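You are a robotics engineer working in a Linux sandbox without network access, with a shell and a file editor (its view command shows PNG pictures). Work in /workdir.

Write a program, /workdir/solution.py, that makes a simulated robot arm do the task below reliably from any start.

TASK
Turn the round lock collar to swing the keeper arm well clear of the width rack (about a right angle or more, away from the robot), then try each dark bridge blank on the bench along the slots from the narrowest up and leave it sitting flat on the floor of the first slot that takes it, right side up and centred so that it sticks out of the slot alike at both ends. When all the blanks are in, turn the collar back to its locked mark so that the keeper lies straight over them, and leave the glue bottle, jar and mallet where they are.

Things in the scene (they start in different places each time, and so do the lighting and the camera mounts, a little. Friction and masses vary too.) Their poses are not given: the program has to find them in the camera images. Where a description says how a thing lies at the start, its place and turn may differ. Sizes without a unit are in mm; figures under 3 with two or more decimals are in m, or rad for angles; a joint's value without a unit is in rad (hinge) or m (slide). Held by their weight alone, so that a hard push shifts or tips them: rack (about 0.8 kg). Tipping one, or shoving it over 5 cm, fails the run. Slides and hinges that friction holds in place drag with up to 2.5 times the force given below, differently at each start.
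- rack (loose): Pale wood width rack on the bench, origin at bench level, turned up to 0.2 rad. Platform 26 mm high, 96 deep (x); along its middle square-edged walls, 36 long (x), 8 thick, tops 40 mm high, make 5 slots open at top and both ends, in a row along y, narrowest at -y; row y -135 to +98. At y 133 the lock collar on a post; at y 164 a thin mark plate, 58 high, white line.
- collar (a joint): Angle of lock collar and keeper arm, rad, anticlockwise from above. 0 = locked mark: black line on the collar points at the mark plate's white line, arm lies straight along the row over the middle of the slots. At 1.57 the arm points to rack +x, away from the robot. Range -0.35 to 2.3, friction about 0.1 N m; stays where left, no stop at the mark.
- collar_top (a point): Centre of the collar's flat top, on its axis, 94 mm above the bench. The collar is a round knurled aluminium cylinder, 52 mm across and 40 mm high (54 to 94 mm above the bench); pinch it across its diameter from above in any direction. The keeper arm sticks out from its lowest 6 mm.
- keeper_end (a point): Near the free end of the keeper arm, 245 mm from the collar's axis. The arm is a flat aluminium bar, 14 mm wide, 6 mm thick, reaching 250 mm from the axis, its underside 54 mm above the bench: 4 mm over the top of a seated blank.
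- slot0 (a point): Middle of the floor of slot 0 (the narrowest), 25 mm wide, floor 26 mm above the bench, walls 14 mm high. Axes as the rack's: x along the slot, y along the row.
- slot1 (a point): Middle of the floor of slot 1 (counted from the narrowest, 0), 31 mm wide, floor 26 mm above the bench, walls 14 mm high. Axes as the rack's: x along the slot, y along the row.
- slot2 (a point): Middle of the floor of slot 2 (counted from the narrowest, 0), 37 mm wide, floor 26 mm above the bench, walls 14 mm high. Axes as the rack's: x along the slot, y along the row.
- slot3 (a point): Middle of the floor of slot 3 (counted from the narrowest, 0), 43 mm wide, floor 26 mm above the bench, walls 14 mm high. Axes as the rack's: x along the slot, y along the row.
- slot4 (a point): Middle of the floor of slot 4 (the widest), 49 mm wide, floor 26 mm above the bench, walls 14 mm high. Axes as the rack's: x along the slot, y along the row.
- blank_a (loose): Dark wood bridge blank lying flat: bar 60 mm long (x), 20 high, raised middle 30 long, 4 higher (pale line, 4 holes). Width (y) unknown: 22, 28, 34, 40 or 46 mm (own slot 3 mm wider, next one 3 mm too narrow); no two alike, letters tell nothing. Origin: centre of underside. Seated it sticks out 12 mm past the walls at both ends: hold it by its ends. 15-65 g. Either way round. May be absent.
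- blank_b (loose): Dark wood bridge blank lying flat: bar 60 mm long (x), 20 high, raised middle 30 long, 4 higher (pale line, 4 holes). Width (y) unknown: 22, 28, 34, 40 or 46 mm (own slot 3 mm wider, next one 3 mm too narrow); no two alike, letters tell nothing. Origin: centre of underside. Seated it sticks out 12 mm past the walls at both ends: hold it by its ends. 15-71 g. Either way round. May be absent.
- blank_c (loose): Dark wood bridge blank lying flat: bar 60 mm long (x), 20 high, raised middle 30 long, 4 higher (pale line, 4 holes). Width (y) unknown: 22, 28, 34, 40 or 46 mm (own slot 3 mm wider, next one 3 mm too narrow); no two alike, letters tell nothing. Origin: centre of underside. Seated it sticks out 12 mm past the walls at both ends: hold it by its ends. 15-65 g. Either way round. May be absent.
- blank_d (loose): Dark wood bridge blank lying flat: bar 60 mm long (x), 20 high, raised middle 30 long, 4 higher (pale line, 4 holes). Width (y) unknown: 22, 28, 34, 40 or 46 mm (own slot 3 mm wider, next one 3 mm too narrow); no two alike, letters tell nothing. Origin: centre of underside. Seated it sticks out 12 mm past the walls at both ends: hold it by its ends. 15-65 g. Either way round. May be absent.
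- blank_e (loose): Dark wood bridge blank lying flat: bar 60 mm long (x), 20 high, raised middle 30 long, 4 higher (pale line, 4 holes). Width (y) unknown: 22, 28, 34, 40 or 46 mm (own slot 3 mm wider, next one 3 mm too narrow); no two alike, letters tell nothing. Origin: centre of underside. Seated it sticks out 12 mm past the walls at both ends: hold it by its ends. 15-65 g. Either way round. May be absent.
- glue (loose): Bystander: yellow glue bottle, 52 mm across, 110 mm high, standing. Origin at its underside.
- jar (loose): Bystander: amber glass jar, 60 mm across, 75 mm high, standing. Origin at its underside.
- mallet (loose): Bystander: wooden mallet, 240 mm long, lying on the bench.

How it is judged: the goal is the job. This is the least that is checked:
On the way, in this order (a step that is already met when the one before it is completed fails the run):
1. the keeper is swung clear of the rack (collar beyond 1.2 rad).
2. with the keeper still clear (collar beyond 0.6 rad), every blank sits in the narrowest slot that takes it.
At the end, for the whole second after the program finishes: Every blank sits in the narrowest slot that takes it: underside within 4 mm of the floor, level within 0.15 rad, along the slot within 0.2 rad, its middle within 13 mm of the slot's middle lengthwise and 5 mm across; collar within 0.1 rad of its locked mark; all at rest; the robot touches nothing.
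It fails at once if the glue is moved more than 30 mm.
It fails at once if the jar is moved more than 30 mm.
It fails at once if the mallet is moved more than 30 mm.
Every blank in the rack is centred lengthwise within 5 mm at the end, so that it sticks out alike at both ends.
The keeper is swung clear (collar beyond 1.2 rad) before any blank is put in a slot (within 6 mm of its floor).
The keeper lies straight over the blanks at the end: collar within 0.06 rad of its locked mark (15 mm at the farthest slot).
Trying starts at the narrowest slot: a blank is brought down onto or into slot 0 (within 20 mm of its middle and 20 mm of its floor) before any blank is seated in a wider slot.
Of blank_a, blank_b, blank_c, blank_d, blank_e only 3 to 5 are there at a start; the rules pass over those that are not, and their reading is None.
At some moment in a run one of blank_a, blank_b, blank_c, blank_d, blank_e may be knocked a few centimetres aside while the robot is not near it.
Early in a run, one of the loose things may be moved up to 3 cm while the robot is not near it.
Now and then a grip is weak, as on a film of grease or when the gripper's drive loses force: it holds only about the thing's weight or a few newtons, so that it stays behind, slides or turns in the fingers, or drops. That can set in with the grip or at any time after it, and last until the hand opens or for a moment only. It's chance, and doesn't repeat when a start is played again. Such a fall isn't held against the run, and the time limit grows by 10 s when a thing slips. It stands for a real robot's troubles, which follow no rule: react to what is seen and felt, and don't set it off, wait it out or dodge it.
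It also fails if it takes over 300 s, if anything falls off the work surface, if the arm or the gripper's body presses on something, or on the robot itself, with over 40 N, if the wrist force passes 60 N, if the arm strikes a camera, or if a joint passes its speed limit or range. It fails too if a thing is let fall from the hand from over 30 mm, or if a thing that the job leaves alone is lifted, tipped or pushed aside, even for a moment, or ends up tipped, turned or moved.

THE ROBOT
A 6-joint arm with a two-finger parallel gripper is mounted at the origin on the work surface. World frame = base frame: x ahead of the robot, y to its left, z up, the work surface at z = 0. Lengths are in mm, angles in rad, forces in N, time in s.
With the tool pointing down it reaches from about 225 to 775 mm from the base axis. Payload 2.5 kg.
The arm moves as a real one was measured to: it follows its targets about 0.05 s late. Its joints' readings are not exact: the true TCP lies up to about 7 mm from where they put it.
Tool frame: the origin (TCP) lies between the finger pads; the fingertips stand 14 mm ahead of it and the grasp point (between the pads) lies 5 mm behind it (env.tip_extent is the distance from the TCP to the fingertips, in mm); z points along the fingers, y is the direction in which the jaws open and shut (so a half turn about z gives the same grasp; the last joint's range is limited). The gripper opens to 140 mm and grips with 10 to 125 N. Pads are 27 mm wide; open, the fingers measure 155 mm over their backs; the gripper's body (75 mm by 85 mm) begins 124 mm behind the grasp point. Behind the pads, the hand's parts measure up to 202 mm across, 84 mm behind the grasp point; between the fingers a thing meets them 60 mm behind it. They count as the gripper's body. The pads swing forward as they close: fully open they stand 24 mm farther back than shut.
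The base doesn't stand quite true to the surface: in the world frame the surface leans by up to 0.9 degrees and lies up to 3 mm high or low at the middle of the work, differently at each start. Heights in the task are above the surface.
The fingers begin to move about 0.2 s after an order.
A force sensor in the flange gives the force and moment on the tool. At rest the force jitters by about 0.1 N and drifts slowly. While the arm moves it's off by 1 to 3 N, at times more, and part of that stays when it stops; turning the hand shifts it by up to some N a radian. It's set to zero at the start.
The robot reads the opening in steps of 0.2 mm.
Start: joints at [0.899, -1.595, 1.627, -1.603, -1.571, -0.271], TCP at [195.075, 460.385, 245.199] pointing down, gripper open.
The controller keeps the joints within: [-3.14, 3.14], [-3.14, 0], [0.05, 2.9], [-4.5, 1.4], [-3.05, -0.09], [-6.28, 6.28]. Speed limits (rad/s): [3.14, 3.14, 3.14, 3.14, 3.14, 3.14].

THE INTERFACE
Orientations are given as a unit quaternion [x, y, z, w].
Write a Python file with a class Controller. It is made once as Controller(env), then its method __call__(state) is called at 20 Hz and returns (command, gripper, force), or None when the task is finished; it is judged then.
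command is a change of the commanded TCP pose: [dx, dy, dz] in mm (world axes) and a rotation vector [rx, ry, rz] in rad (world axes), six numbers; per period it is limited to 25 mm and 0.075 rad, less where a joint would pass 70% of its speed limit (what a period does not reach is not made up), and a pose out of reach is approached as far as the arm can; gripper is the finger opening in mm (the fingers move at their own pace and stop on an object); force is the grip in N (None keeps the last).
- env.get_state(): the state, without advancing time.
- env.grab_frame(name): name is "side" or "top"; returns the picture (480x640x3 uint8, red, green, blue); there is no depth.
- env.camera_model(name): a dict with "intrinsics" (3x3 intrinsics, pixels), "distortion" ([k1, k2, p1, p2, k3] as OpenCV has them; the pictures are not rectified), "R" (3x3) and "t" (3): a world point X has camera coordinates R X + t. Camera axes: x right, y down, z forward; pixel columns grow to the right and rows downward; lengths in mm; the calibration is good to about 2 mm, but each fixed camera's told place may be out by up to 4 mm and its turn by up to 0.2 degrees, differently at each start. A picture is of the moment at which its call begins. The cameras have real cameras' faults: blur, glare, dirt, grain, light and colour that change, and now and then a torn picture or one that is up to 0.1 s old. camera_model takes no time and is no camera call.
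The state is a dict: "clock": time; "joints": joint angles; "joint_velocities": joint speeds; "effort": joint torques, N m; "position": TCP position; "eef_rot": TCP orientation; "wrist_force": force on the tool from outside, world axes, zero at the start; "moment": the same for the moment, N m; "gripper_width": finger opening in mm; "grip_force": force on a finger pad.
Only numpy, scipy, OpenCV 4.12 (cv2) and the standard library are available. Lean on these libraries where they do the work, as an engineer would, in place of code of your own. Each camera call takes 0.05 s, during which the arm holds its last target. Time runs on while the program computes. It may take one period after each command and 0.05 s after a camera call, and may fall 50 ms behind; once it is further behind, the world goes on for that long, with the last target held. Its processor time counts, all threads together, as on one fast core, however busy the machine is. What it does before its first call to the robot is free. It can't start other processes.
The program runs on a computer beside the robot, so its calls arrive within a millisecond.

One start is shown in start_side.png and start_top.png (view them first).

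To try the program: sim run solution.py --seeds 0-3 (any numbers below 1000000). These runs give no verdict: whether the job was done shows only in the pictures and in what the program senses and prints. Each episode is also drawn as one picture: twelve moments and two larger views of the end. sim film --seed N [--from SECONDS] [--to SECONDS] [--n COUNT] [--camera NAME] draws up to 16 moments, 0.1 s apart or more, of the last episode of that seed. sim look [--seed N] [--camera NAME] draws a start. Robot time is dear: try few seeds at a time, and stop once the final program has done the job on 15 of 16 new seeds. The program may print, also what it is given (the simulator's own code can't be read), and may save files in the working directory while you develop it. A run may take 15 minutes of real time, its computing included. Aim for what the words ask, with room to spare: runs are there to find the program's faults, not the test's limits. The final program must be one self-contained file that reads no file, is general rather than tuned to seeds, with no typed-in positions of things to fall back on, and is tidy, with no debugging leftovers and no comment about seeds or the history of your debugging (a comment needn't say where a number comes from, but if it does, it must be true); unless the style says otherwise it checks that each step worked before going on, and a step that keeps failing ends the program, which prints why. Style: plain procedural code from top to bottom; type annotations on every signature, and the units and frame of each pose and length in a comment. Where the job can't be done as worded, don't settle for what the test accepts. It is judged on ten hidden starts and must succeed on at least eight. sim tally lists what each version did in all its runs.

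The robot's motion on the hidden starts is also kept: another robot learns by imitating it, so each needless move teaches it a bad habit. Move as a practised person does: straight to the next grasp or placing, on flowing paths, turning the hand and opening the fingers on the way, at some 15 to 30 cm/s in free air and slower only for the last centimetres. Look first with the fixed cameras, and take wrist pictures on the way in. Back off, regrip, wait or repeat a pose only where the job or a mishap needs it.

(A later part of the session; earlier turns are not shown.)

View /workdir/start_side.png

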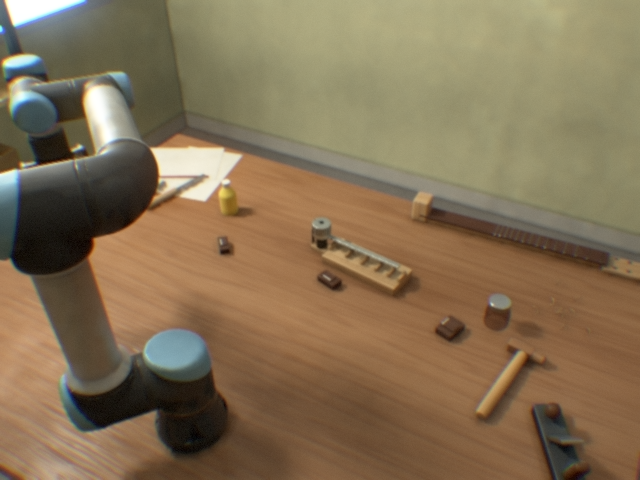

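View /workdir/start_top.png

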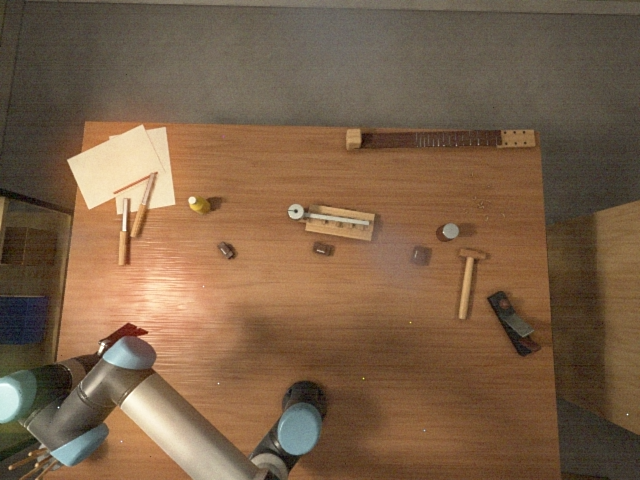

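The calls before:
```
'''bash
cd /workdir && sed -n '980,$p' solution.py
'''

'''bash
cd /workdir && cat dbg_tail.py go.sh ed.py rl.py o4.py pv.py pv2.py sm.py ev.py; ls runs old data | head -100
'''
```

```text
    torques[5] = 0  # the last joint lags because it is turning
    return np.linalg.solve(at_wrist.T, torques)


def pinch_collar(cell: Cell) -> Steps:
    """Close until one pad touches, step the hand over to centre it, and grip.

    Returns the force sensor's reading from before the touch, or None if the collar was missed.
    """
    jaw = direction(cell.target[3])
    cell.grip = COLLAR_GRIP
    recent = [wrench(cell)] * 2
    while cell.state["gripper_width"] > COLLAR_DIAMETER + 1:
        cell.opening = max(cell.opening - 2, COLLAR_DIAMETER - 12)
        yield order(cell, cell.target)
        recent.append(wrench(cell))
        push = np.cross(UP, (recent[-1] - recent[-3])[3:])[:2] @ jaw * 1000 / WRIST_TO_TCP
        if abs(push) > 0.5 and len(recent) > 6:
            gap = np.sign(push) * max(cell.state["gripper_width"] - COLLAR_DIAMETER, 0) / 2
            for _ in range(2):
                yield order(cell, moved_by(cell, *(jaw * gap / 2), 0))
            break
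        if len(recent) > 40:
            break
    cell.opening = COLLAR_DIAMETER - 12
    yield from wait_for_fingers(cell, lambda _: cell.state["grip_force"] > 0.6 * COLLAR_GRIP)
    return np.median(recent[-8:], axis=0) if abs(cell.state["gripper_width"] - COLLAR_DIAMETER) < 6 else None


def twist_collar(cell: Cell, angle: float, unloaded: Array) -> Steps:
    """Turn the gripped collar, bearing down on it and yielding in every other direction.

    `unloaded` is the force sensor's reading with the hand free.
    Returns the TCP's x, y and heading (mm and rad, world frame) along the turn, cut short if the
    fingers slide down the collar or the keeper meets something.
    """
    start, twist = cell.target.copy(), cell.state["moment"][2]
    lever = -PRESS_LEVER / 1000 * np.append(direction(cell.rack[YAW] + np.pi / 2), 0)
    share = np.linspace(0, 1, int((0.5 + abs(angle) / 1.05) / PERIOD))
    headings = start[3] + angle * np.concatenate([[0] * 3, share ** 2 * (3 - 2 * share), [1] * 2])
    drift, drift_rate = unloaded.copy(), np.zeros(6)  # the sensor's error, and how it grows per rad of turn
    orbit = 0j  # the TCP's path round the axis, learnt on the way: mm per rad as x + iy at heading 0
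    track = []
    for heading in headings:
        turn, surprise = heading - cell.target[3], np.clip(wrench(cell) - servo_load(cell) - drift, -4, 4)
        drift_rate += 2.5 * turn * surprise
        drift += turn * drift_rate + min(4 * abs(turn), 0.15) * surprise
        force, moment = np.split(wrench(cell) - drift, 2)
        moment += np.cross(WRIST_TO_TCP / 1000 * UP, force) - np.cross(lever, COLLAR_PRESS * UP)
        step = turn * np.exp(1j * heading)
        give = 0.05 * complex(*force[:2])
        orbit += 40 * give * np.conj(step)
        shift = give + orbit * step
        pose = cell.target + (*np.clip([shift.real, shift.imag, 0.03 * (force[2] - COLLAR_PRESS)], -1, 1),
                              0, *np.clip(0.001 * moment[:2], -0.002, 0.002))
        pose[3], pose[4:] = heading, np.clip(pose[4:], -0.05, 0.05)
        if pose[2] < start[2] - 5 or abs(cell.state["moment"][2] - twist) > 0.8:
            break
        track.append((*cell.state["position"][:2], cell.previous[3]))
        yield order(cell, pose)
    return np.array(track)


def axis_of_turn(track: Array) -> Array:
    """World x, y (mm) of the collar's axis, which lies midway between the pads all along the track."""
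    jaws = direction(track[:, 2]).T
    return np.linalg.lstsq(jaws, (jaws * track[:, :2]).sum(1), rcond=None)[0]


def draw_back(cell: Cell) -> Steps:
    """Clear the top camera's view of the rack and measure it afresh. Returns the picture."""
    point = on_rack(cell.rack, 0, COLLAR_Y) + (-160, 70)
    yield from travel(cell, hand_pose(point, 150, cell.target[3]))
    return look_at_rack(cell)


def follow_rack(cell: Cell) -> Steps:
    """While the rack is still empty, check on the way in that it lies where it did. True if not."""
    if filled_slots(cell) or cell.rack_view is None or not rack_has_moved(cell):
        return False
    print("the rack has been moved")
    yield from brake(cell)
    yield from draw_back(cell)
    cell.rack_view = take_picture(cell, "side", steady=False)
    return True


def turn_collar(cell: Cell, goal: float) -> Steps:
    """Take hold of the collar, turn it to `goal` (rad from the mark) and let go."""
    cell.opening = COLLAR_OPENING
    heading = cell.rack[YAW] + cell.collar - KEEPER_OPEN  # open, the jaws lie along the slots

    def grasp(rise: float) -> Array:
        axis = to_world(cell, on_rack(cell.rack, 0, COLLAR_Y))
        return hand_pose(axis, bench_z(cell, axis) + COLLAR_TIP_Z + tip_reach(cell, COLLAR_DIAMETER) + rise, heading)

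    if np.linalg.norm((grasp(0) - cell.target)[:3]) < 12:
        heading = cell.target[3]
    else:
        yield from travel(cell, grasp(34), HOVER_SPEED)
        if (yield from follow_rack(cell)):
            yield from travel(cell, grasp(34), HOVER_SPEED)
    yield from follow(cell, [grasp(0)])
    unloaded = yield from pinch_collar(cell)
    if unloaded is not None:
        track = yield from twist_collar(cell, goal - cell.collar, unloaded)
        turned = cell.target[3] - heading
        cell.collar += turned
        if turned > 0.9:
            cell.offset = axis_of_turn(track[3:]) - on_rack(cell.rack, 0, COLLAR_Y)
    yield from let_go(cell, BLANK_OPENING)


def open_keeper(cell: Cell) -> Steps:
    """Swing the keeper clear, going by the side camera for whether it has followed the hand."""
    for _ in range(ATTEMPTS):
        yield from turn_collar(cell, KEEPER_OPEN)
        side = take_picture(cell, "side", steady=False)
        angle, contrast = spot_keeper(side, on_rack(cell.rack, 0, COLLAR_Y) + cell.side_shift)
        if contrast > 0.08 and angle - cell.rack[YAW] < KEEPER_CLEAR:
            cell.collar = angle - cell.rack[YAW]
        if cell.collar > KEEPER_CLEAR:
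            return
        print("the keeper has not swung clear")
    raise StepFailed("the collar will not turn open")


def close_keeper(cell: Cell) -> Steps:
    """Turn the collar to its mark and draw back to check it. Returns the last top picture."""
    for _ in range(ATTEMPTS):
        yield from turn_collar(cell, 0.0)
        if abs(cell.collar) > 0.2:  # the turn was cut short
            side = take_picture(cell, "side")
            angle, contrast = spot_keeper(side, on_rack(cell.rack, 0, COLLAR_Y) + cell.side_shift)
            if contrast > 0.08:
                cell.collar = angle - cell.rack[YAW]
            continue
        top = yield from draw_back(cell)
        if abs(cell.collar) < KEEPER_LOCKED:
            return top
        print(f"the collar is {cell.collar:.3f} rad off its mark")
    raise StepFailed("the collar will not come to its locked mark")


# ---------------------------------------------------------------------------------- the blanks

def first_survey(cell: Cell) -> None:
    """Find everything while the arm is still out of the cameras' way."""
    side = cell.rack_view = take_picture(cell, "side")
    top = look_at_rack(cell)
    lines = bench_lines(cell, top)
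    find_shade_and_shift(cell, top, side, lines[:3])
    cell.blanks = find_bench_blanks(cell, top, side, lines)
    if not cell.blanks:
        raise StepFailed("no blank is to be seen on the bench")
    cell.side_shift = np.median([blank.look[SIDE] for blank in cell.blanks], axis=0)
    share_out_slots(cell)
    find_bystanders(cell, top)
    guess_bench(cell)
    print(f"{len(cell.blanks)} blanks on the bench")


def survey_again(cell: Cell) -> Steps:
    """After a mishap, draw the arm out of the way and find the rack and the loose blanks anew."""
    cell.opening, cell.held = BLANK_OPENING, 0.0
    yield from travel(cell, hand_pose(cell.home, cell.home[2], cell.target[3]))
    for _ in range(ATTEMPTS):
        side = cell.rack_view = take_picture(cell, "side")
        top = look_at_rack(cell)
        check_seating(cell, top)
        known, found = loose_blanks(cell), find_bench_blanks(cell, top, side, bench_lines(cell, top))
        costs = [[np.linalg.norm(old.look[XY] - new.look[XY]) - 40 * np.log(old.odds @ new.odds + 1e-3)
                  for new in found] for old in known]
        pairs = list(zip(*linear_sum_assignment(np.reshape(costs, (len(known), len(found))))))
        for old, new in pairs:
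            known[old].look, known[old].side_misfit = found[new].look, found[new].side_misfit
        missing = [blank for k, blank in enumerate(known) if k not in dict(pairs)]
        if not missing or find_on_rack(cell, top, missing[0]):
            cell.blanks += [blank for k, blank in enumerate(found) if k not in dict(pairs).values()]
            share_out_slots(cell)
            return
    raise StepFailed("a blank is not to be found lying right side up")


def resting_height(cell: Cell, blank: Blank) -> float:
    """Height (mm above the bench) of the lowest surface that a blank may be lying on."""
    return FLOOR_Z if over_rack(cell.rack, blank.look, 0) else 0.0


def reach_for(cell: Cell, blank: Blank, crosswise: bool) -> Steps:
    """Bring the open fingers down round a blank's ends, or its sides. False if it is not found."""
    span = APPARENT_WIDTHS[blank.odds.argmax()] + 1 if crosswise else BLANK_LENGTH

    def grasp(rise: float) -> Array:
        point = to_world(cell, blank.look)
        z = bench_z(cell, point) + resting_height(cell, blank) + TIP_HEIGHT + tip_reach(cell, span) + rise
        return hand_pose(point, z, nearest_heading(blank.look[YAW] + crosswise * np.pi / 2, cell.rack[YAW]))

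    for _ in range(ATTEMPTS):
        roomy = blank.look[Z] == 0 and fingers_fit(cell, blank, grasp(0)[3], span + 20)
        cell.opening, cell.grip = span + (20 if roomy else 12), BLANK_GRIP
        yield from travel(cell, grasp(34 + (blank.look[Z] == WALL_Z) * 14), HOVER_SPEED)
        news = follow_blanks(cell, [other for other in loose_blanks(cell)
                                    if np.linalg.norm(other.look[XY] - blank.look[XY]) < 130])
        if news == {"there"}:
            break
        yield from brake(cell)
        if "lost" in news or not (crosswise or can_take_by_ends(cell, blank)):
            return False
    if not roomy:  # feel the way down past whatever is near
        yield from follow(cell, [grasp(20)], TOUCH_SPEED)
        contact = yield from creep_down(cell, grasp(0)[2], TOUCH_SPEED)
        if contact:
            yield from follow(cell, [changed(cell.target, 2, contact.height + 3)])
    elif cell.bench_touched:
        yield from follow(cell, [grasp(0)])
    else:
        yield from follow(cell, [grasp(-2)], TOUCH_SPEED)
        contact = yield from creep_down(cell, grasp(-24)[2], TOUCH_SPEED)
        if not contact:
            raise StepFailed("the fingertips do not find the bench")
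        add_height_clue(cell, plane_terms(cell.target), contact.height - tip_reach(cell, cell.opening), 0.7)
        cell.bench_touched = True
        yield from follow(cell, [grasp(0)])
    return True


def can_take_by_ends(cell: Cell, blank: Blank) -> bool:
    """False for a blank that has been knocked to where its ends are out of reach."""
    return (blank.look[Z] > 0 or np.linalg.norm(blank.look[XY] - blank.spot[XY]) < 8
            or fingers_fit(cell, blank, blank.look[YAW], BLANK_LENGTH + 12))


def pick_up(cell: Cell, blank: Blank, crosswise: bool) -> Steps:
    """Grip a blank, looking over the rack while the fingers close. True if all is ready to lift it."""
    if not (yield from reach_for(cell, blank, crosswise)):
        return False
    span = APPARENT_WIDTHS[blank.odds.argmax()] + 1 if crosswise else BLANK_LENGTH
    cell.opening = span - 16
    yield order(cell, cell.target)
    top = take_picture(cell, "top")
    displaced = []
    if measure_rack(cell, top):
        measure_collar(cell, top)
        displaced = check_seating(cell, top)
    in_the_way = [other for other in displaced if not find_on_rack(cell, top, other) or other.look[Z] != FLOOR_Z]
    yield from wait_for_fingers(cell, lambda width: cell.state["grip_force"] > 0.6 * BLANK_GRIP or width < span - 10)
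    if abs(cell.state["gripper_width"] - span) < 6 and not in_the_way and cell.collar > KEEPER_CLEAR:
        cell.held = span
        return True
    yield from let_go(cell, span + 14)
    return False


def contact_side(cell: Cell, load: Array) -> float:
    """Where a contact under the held blank lies along the row (mm from the TCP, rack y)."""
    fx, fy, fz, mx, my, mz = load * (1, 1, 1, 1000, 1000, 1000)
    lever = WRIST_TO_TCP + hang(cell)
    rows = np.array([[0, fz, mx - lever * fy], [-fz, 0, my + lever * fx], [fy, -fx, mz]]) / [[80], [80], [10]]
    point = np.linalg.lstsq(rows[:, :2], rows[:, 2], rcond=None)[0]
    return float(point @ direction(cell.rack[YAW] + np.pi / 2))


def try_slot(cell: Cell, blank: Blank, slot: int, picked: Array) -> Steps:
    """Bring the held blank down on a slot, edging away from a wall that it catches on.

    `picked` is the hand pose at which it was taken. Returns "seated", "too narrow" or "slipped".
    """
    above_underside = picked[2] - bench_z(cell, picked) - blank.look[Z]

    def pose(aside: float, z: float) -> Array:
        """The blank `aside` from the slot's middle along the row, its underside z above the bench (mm)."""
        point = to_world(cell, on_rack(cell.rack, cell.trim, SLOT_Y[slot] + aside))
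        return hand_pose(point, bench_z(cell, point) + z + above_underside, cell.rack[YAW])

    # A blank two sizes too wide may come to rest on a seated neighbour, 6 mm above the walls.
    crowded = blank.odds.argmax() > slot + 1 and any(abs(other - slot) == 1 for other in filled_slots(cell))
    first_touch = WALL_Z + 6 * crowded
    if not filled_slots(cell) and not over_rack(cell.rack, cell.target, 0):
        yield from travel(cell, pose(0, first_touch + 22), HOVER_SPEED)
        if not dropped(cell) and (yield from follow_rack(cell)):
            yield from travel(cell, pose(0, first_touch + 22), HOVER_SPEED)
        yield from follow(cell, [pose(0, first_touch + 6)], TRY_SPEED)
    else:
        yield from travel(cell, pose(0, first_touch + 5), TRY_SPEED)

    middles = np.arange(-12, 12.01, 0.2)  # where the slot's middle may be for this grasp, mm
    belief = np.exp(-0.5 * (middles / 2.5) ** 2) + 0.02
    fits = blank.odds[:slot + 1].sum() / blank.odds.sum()
    belief, too_wide = belief * fits / belief.sum(), 1 - fits + 1e-3
    aside, wall_level, leeway = 0.0, WALL_Z, 4.5 if cell.floor_touched else 6.0
    while True:
        contact = yield from creep_down(cell, pose(aside, FLOOR_Z - leeway - 2)[2], TRY_SPEED)
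        if not contact:
            return "slipped"
        level = contact.height - pose(aside, 0)[2]
        if abs(level - FLOOR_Z) < leeway or (contact.firm and abs(wall_level - level - WALL_Z + FLOOR_Z) < 2):
            if blank.look[Z] == 0 and contact.firm:
                add_height_clue(cell, plane_terms(cell.target) - plane_terms(picked),
                                contact.height - picked[2] - FLOOR_Z, 1.5)
                cell.floor_touched = True
            return "seated"
        if level < WALL_Z - leeway or not contact.firm:
            return "slipped"
        wall_level = level
        vote = 0.42 * np.tanh(contact_side(cell, contact.load) / 6)
        belief *= np.where(np.abs(middles - aside) < 1.1, 0.03, 0.5 - vote * np.sign(middles - aside))
        too_wide *= 0.6
        if belief.sum() < 0.03 * too_wide or too_wide < 1e-5:
            return "too narrow"
        aside = middles[np.convolve(belief, np.ones(11), "same").argmax()]
        lifted = [changed(point, 2, contact.height + rise)
                  for point, rise in ((cell.target, 2), (pose(aside, 0), 2), (pose(aside, 0), 1))]
        yield from follow(cell, lifted, TRY_SPEED, rounding=0.5)


def set_down(cell: Cell, blank: Blank, crosswise: bool) -> Steps:
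    """Stand the held blank where it was first found, feeling for the bench, and let go."""
    point = to_world(cell, blank.spot)
    z = bench_z(cell, point) + hang(cell)
    heading = nearest_heading(blank.spot[YAW] + crosswise * np.pi / 2, cell.target[3])
    yield from travel(cell, hand_pose(point, z + 12, heading), TOUCH_SPEED)
    yield from creep_down(cell, z - 14, TOUCH_SPEED)
    blank.look[XY], blank.look[Z] = cell.target[:2] - point + blank.spot[XY], 0
    yield from let_go(cell, cell.held + 16)


def seat_blank(cell: Cell, blank: Blank) -> Steps:
    """Pick a blank and try it in the free slots from the narrowest up.

    Returns "seated", "left behind" if it stayed where it lay, or "look again" after any other end.
    """
    crosswise = not can_take_by_ends(cell, blank)
    if not (yield from pick_up(cell, blank, crosswise)):
        return "look again"
    picked = cell.target.copy()
    slots = [slot for slot in range(blank.first_slot, len(SLOT_Y)) if slot not in filled_slots(cell)
             and blank.odds[slot:].sum() > 0.01]
    outcome = "to be set down"
    for slot in [] if crosswise or blank.look[Z] == WALL_Z else slots:
        blank.first_slot = slot
        outcome = yield from try_slot(cell, blank, slot, picked)
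        print(f"slot {slot}: {outcome}")
        if outcome != "too narrow":
            break
    if outcome == "seated":
        blank.slot, blank.trim, blank.odds = slot, cell.trim, np.eye(len(SLOT_Y))[slot]
        blank.look[POSE] = (*on_rack(cell.rack, 0, SLOT_Y[slot]), FLOOR_Z, cell.rack[YAW])
        yield from let_go(cell, BLANK_OPENING)
        return "seated"
    if outcome == "too narrow":  # either it sat askew in the hand or it is wider than it looked
        blank.first_slot = int(np.argmax(blank.odds > 1e-3))
        blank.odds = 0.9 * blank.odds + 0.1 * np.append(0, blank.odds[:-1])
    if not dropped(cell):
        yield from set_down(cell, blank, crosswise)
        return "look again"
    print("the blank has slipped out of the fingers")
    yield from let_go(cell, BLANK_OPENING)
    straight_down = np.linalg.norm(cell.target[:2] - picked[:2]) < 20 and blank.look[Z] == 0
    return "left behind" if straight_down else "look again"


def seat_all_blanks(cell: Cell) -> Steps:
    """Seat the blanks: any on the rack first, then the narrow ones, since that takes the fewest tries."""
    setbacks = 0
    while loose_blanks(cell):
        if cell.collar < KEEPER_CLEAR:
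            yield from open_keeper(cell)
        follow_blanks(cell, loose_blanks(cell))
        blank = min(loose_blanks(cell),
                    key=lambda blank: (blank.look[Z] == 0, not can_take_by_ends(cell, blank), blank.odds.argmax()))
        outcome = yield from seat_blank(cell, blank)
        setbacks = 0 if outcome == "seated" else setbacks + 1
        if setbacks > ATTEMPTS:
            raise StepFailed("a blank could not be seated")
        if outcome == "look again":
            yield from survey_again(cell)


# ---------------------------------------------------------------------------------- the job

def do_job(cell: Cell) -> Steps:
    cell.cameras = {name: make_camera(name, cell.env.camera_model(name)) for name in ("top", "side")}
    jaw = Rotation.from_quat(cell.state["eef_rot"]).apply((0, 1, 0))
    cell.home = np.array(cell.state["position"])
    cell.target = cell.previous = hand_pose(cell.home, cell.home[2], np.arctan2(jaw[1], jaw[0]))
    first_survey(cell)
    for _ in range(ATTEMPTS):
        yield from seat_all_blanks(cell)
        top = yield from close_keeper(cell)
        if not check_seating(cell, top):
            print(f"done: slots {sorted(filled_slots(cell))} filled, collar at {cell.collar:.3f} rad")
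            return
        yield from open_keeper(cell)
        yield from survey_again(cell)
    raise StepFailed("the blanks do not stay seated")


class Controller:
    """Runs the job one period at a time."""

    def __init__(self, env: Any) -> None:
        cv2.setNumThreads(1)
        self.cell = Cell(env)
        self.steps = do_job(self.cell)

    def __call__(self, state: dict[str, Any]) -> Optional[Command]:
        self.cell.state = state
        try:
            return next(self.steps, None)
        except StepFailed as failure:
            print(f"stopped: {failure}")
            return None
```

```text

# ---- development logging
import pickle as _pk, time as _tm
np.set_printoptions(precision=2,suppress=True,linewidth=200)
_G={'log':[],'ev':[],'pics':[],'out':[]}
_print=print
def print(*a):
    t='%.1f '%_G['cell'].state['clock']+' '.join(str(x) for x in a); _G['out'].append(t); _print(t)
def _ev(*a): _G['ev'].append((_G['cell'].state['clock'],*a))
def _wrap(name,after):
    f=globals()[name]
    import inspect
    if inspect.isgeneratorfunction(f):
        def g(*a,**k):
            _ev('in',name); r=yield from f(*a,**k); after(r,*a); return r
    else:
        def g(*a,**k):
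            r=f(*a,**k); after(r,*a); return r
    globals()[name]=g
_wrap('servo_load',lambda r,c:_ev('load',r+np.r_[0,0,0,np.cross(.33*UP,r[:3])],c.target.copy(),c.state['moment'][2]))
_wrap('pinch_collar',lambda r,c:_ev('pinch',r,c.target.copy(),on_rack(c.rack,0,133)))
_wrap('turn_collar',lambda r,c,g:_ev('turned',c.target.copy(),c.offset.copy(),c.rack.copy()))
_wrap('measure_rack',lambda r,c,t:_ev('refit',r,c.rack.copy()))
_wrap('measure_collar',lambda r,c,t:_ev('collar',r,c.collar))
_wrap('follow_rack',lambda r,c:_ev('frack',r,0))
_wrap('follow_blank',lambda r,c,b,*a:_ev('fblank',r,b.look.copy()))
_wrap('creep_down',lambda r,c,*a:_ev('creep',None if r is None else (r.height,r.load,r.firm),c.target.copy(),in_rack_frame(c.rack,c.target[:2]-c.offset),c.bench.copy(),None if r is None else contact_side(c,r.load)))
_wrap('seating_error',lambda r,c,t,b:_ev('seat',b,r))
_wrap('pick_up',lambda r,c,b,*a:_ev('pick',r,b.look.copy(),b.odds.copy(),c.target.copy()))
_wrap('try_slot',lambda r,c,b,s,p:_ev('try',r,s,b.look.copy(),p.copy(),c.target.copy(),in_rack_frame(c.rack,c.target[:2]-c.offset),c.rack.copy(),c.offset.copy()))
_wrap('spot_keeper',lambda r,p,a:_ev('keeper',p.camera.name,r))
_wrap('find_on_rack',lambda r,c,t,b:_ev('onrack',r,b.look.copy(),in_rack_frame(c.rack,b.look)))
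_wrap('travel',lambda *a:None)
class _Env:
    def __init__(s,e): s.e=e; s.tip_extent=e.tip_extent; s.camera_model=e.camera_model
    def grab_frame(s,n):
        f=s.e.grab_frame(n); _G['pics'].append((n,cv2.imencode('.png',f[100:400,100:600],[cv2.IMWRITE_PNG_COMPRESSION,0])[1] if 0 else f[100:400,100:600].copy(),_G['cell'].state)); return f
_Base=Controller
class Controller(_Base):
    def __init__(s,env):
        super().__init__(_Env(env)); _G['cell']=s.cell; s.env=env; s.f=None
    def __call__(s,st):
        if s.f is None:
            m={n:s.env.camera_model(n) for n in('top','side')}
            key='%.3f_%.1f'%(abs(m['top']['t'][0]),m['side']['t'][1]); _print('KEY',key)
            s.f=open('runs/k_%s.pkl'%key,'wb'); _pk.dump(m,s.f)
        try:
            r=super().__call__(st)
        finally:
            _G['log'].append((st,s.cell.target.copy(),s.cell.opening))
            _pk.dump({k:v for k,v in _G.items() if k!='cell'},s.f); s.f.flush()
            for k in('log','ev','pics','out'): _G[k]=[]
        return r
cat solution.py dbg_tail.py > dbg.py; sim run dbg.py --seeds $1 > last.log 2>&1
python3 - <<'P'
import re,os
t=open('last.log').read()
for m in re.finditer(r'seed (\d+): (.*?)(?=\nseed \d+|\Z)',t,re.S):
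    k=re.search(r'KEY (\S+)',m.group(2))
    if k and os.path.exists('runs/k_%s.pkl'%k.group(1)): os.replace('runs/k_%s.pkl'%k.group(1),'runs/r%s.pkl'%m.group(1))
    b=re.sub(r'peaks \(.*?\): ','',m.group(2)); b=re.sub(r'KEY \S+|printed:','',b)
    print('seed',m.group(1),' | '.join(x.strip() for x in b.split('\n') if x.strip()).replace('too narrow','N').replace('slot ','s'))
P
grep -c drawn last.log >/dev/null; grep drawn last.log | head -1
def edit(pairs,f='solution.py'):
    s=open(f).read()
    for a,b in pairs:
        if isinstance(a,tuple):
            i=s.index(a[0]);j=s.index(a[1],i);s=s[:i]+b+s[j:]
        else:
            assert s.count(a)==1,(s.count(a),a);s=s.replace(a,b)
    open(f,'w').write(s)
import pickle,numpy as np
def load(n):
    f=open(f'runs/r{n}.pkl','rb');m=pickle.load(f)
    if 'log' in m: return m
    G={'m':m,'log':[],'ev':[],'pics':[],'out':[]}
    while True:
        try:d=pickle.load(f)
        except Exception:
            G['pics']=[(n,np.pad(f,((100,80),(100,40),(0,0)),'edge') if len(f)<480 else f,s) for n,f,s in G['pics']];return G
        for k in ("log","ev","pics","out"):G[k]+=d[k]
# replay top pictures through the rack / seating / on-rack readers
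import sys,glob,numpy as np,solution as S
from solution import *
from rl import load
np.set_printoptions(precision=2,suppress=True,linewidth=220)
def pics(n):
    G=load(n);cam=S.make_camera('top',G['m']['top']);T=[p for p in G['pics'] if p[0]=='top']
    for i in range(0,len(T)-2,3):
        fr=T[i:i+3];im=np.median([f[1]*(100/f[1].mean()) for f in fr],0).astype(np.float32);t=fr[0][2]['clock']
        R=[e for e in G['ev'] if e[1]=='refit' and e[0]<=t+1e-6]
        yield t,Picture(cam,im,unhidden(cam,fr[0][2])),R[-1][3],[e[3] for e in G['ev'] if e[1]=='try' and e[2]=='seated' and e[0]<t]
if __name__=='__main__':
  for f in sorted(glob.glob('runs/r*.pkl')):
    out=[]
    for t,pic,rack,fs in pics(f[6:-4]):
        c=Cell(None);c.rack=rack.copy();ok=measure_rack(c,pic);k=spot_keeper(pic,on_rack(c.rack,0,133))[1];m=[]
        for s in fs if ok else []:
            ys=SLOT_Y[s]+np.linspace(-.3,.3,7)*APPARENT_WIDTHS[s];col,sh=sample(pic,place([[(x,y,46) for y in ys] for x in(-20,20,38)],*c.rack))
            d=np.median(darkness(col),1)
            if sh.all(): m.append(min(d[:2])-d[2])
        out.append('%d k%.2f%s'%(ok,k,' m%.2f'%min(m) if m else ''))
    print(f[6:-4],' | '.join(out))
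import sys,numpy as np,cv2,solution as S
from rl import load
from u import sv
o=[]
for a in sys.argv[1:]:
    n,k=a.split(':');G=load(n);cam=S.make_camera('top',G['m']['top']);T=[p for p in G['pics'] if p[0]=='top']
    e=[e for e in G['ev'] if e[1]=='refit'][int(k)];fr=[p[1] for p in T if abs(p[2]['clock']-e[0])<1e-6][:3];im=np.median(fr,0).astype(np.float32);print(a,e)
    xs,ys=np.arange(90,-90,-.6),np.arange(190,-170,-.6)
    P=S.place(np.stack(np.broadcast_arrays(xs[:,None],ys[None],46.),-1),*e[3][:4])
    v=cv2.remap(im,S.project(cam,P).astype(np.float32),None,cv2.INTER_CUBIC);v*=130/v.mean()
    v[[100,200],::6]=(0,255,0);o.append(v)
o+=[o[0]*0]*2
sv('pics/z.png',np.vstack([np.hstack(o[i:i+3]) for i in range(0,len(o)-2,3)]))
import sys,numpy as np,cv2,solution as S
from rl import load
from u import sv
o=[]
for n in sys.argv[1:]:
    G=load(n);cam=S.make_camera('side',G['m']['side']);T=[p for p in G['pics'] if p[0]=='side']
    E=[e for e in G['ev'] if e[1]=='fblank'];k=[i for i,e in enumerate(E) if e[2]!='there'][0];e=E[k]
    c=S.project(cam,e[3][:3]);r=[]
    for p in [T[0]]+[p for p in T if abs(p[2]['clock']-e[0])<1e-6][:2]:
        im=p[1].astype(np.float32);im*=120/im.mean();m=S.unhidden(cam,p[2]);im[cv2.morphologyEx(m,cv2.MORPH_GRADIENT,np.ones((2,2)))>0]=(0,255,0)
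        r.append(cv2.resize(cv2.getRectSubPix(im,(91,71),tuple(c.round())),None,fx=3,fy=3,interpolation=cv2.INTER_CUBIC))
    o.append(np.hstack(r))
o+=[o[0]*0]
sv('pics/zb.png',np.vstack([np.hstack(o[i:i+2]) for i in range(0,len(o)-1,2)]))
import sys,numpy as np
from rl import load
np.set_printoptions(precision=1,suppress=True,linewidth=220)
for n in sys.argv[1:]:
    G=load(n);print('seed',n);cur=[];ref=[e[3] for e in G['ev'] if e[1]=='refit']
    T=[e for e in G['ev'] if e[1]=='turned'];P=[e for e in G['ev'] if e[1]=='pinch']
    L=np.array([e[2] for e in G['ev'] if e[1]=='load'][5:])
    print('  off',T[0][3],'tilt',T[0][2][4:]*1000,'rack moved',(ref[1]-ref[0])[[0,1,3]]*(1,1,1000),(ref[-1]-ref[-2])[[0,1,3]]*(1,1,1000),'load',L.mean(0)[:5],L.std(0)[:5],'seat',[None if e[3] is None else round(float(e[3]),1) for e in G['ev'] if e[1]=='seat'][-5:],'vis',[int(e[2]) for e in G['ev'] if e[1]=='refit'][1:])
    for e in G['ev']:
        if e[1]=='creep' and e[2] is not None: cur.append('%.1f/%.1f/%+.0f'%(e[4][1]-min((-114.5,-78.5,-36.5,11.5,65.5),key=lambda y:abs(y-e[4][1])),e[2][0]-pz-(e[5]@[0,*(e[3][:2]-pp)]) if 'pz' in dir() else 0,e[6]))
        if e[1]=='pick': cur=[];pz=e[5][2];pp=e[5][:2]
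        if e[1]=='try': print('   ',e[3],e[2][:4],e[5][:2].round(),'%.2f'%e[5][3],'w%.1f'%e[4][4],' '.join(cur));cur=[]
import pickle,sys,numpy as np
np.set_printoptions(precision=2,suppress=True,linewidth=220)
from rl import load
G=load(sys.argv[1]);want=sys.argv[2].split(',')
t0,t1=(float(sys.argv[3]),float(sys.argv[4])) if len(sys.argv)>3 else (0,999)
f=lambda x:'%.2f'%x if isinstance(x,(float,np.floating)) else ' '.join(f(y) for y in x) if isinstance(x,tuple) else str(x)
n=0
for e in G['ev']:
    if e[1] in want and t0<=e[0]<=t1:
        n+=e[1]=='load'
        if e[1]!='load' or n%3==0: print(f(e))
if 'log' in want:
    for s,t,o in G['log']:
        if t0<=s['clock']<=t1: print('%.2f'%s['clock'],s['position'],t[2:4],s['wrist_force'],s['moment'],'%.1f %.0f %.0f'%(s['gripper_width'],o,s['grip_force']))
data:
exp_70.680.pkl
s0.pkl
s1.pkl
s10.pkl
s11.pkl
s2.pkl
s3.pkl
s4.pkl
s5.pkl
s6.pkl
s7.pkl
s8.pkl
s9.pkl

old:
r10.pkl
r11.pkl
r12.pkl
r13.pkl
r14.pkl
r15.pkl
r5.pkl
r7.pkl

runs:
r10.pkl
r11.pkl
r12.pkl
r13.pkl
r14.pkl
r15.pkl
r16.pkl
r17.pkl
r18.pkl
r19.pkl
r20.pkl
r21.pkl
r22.pkl
r23.pkl
r24.pkl
r5.pkl
r7.pkl
```

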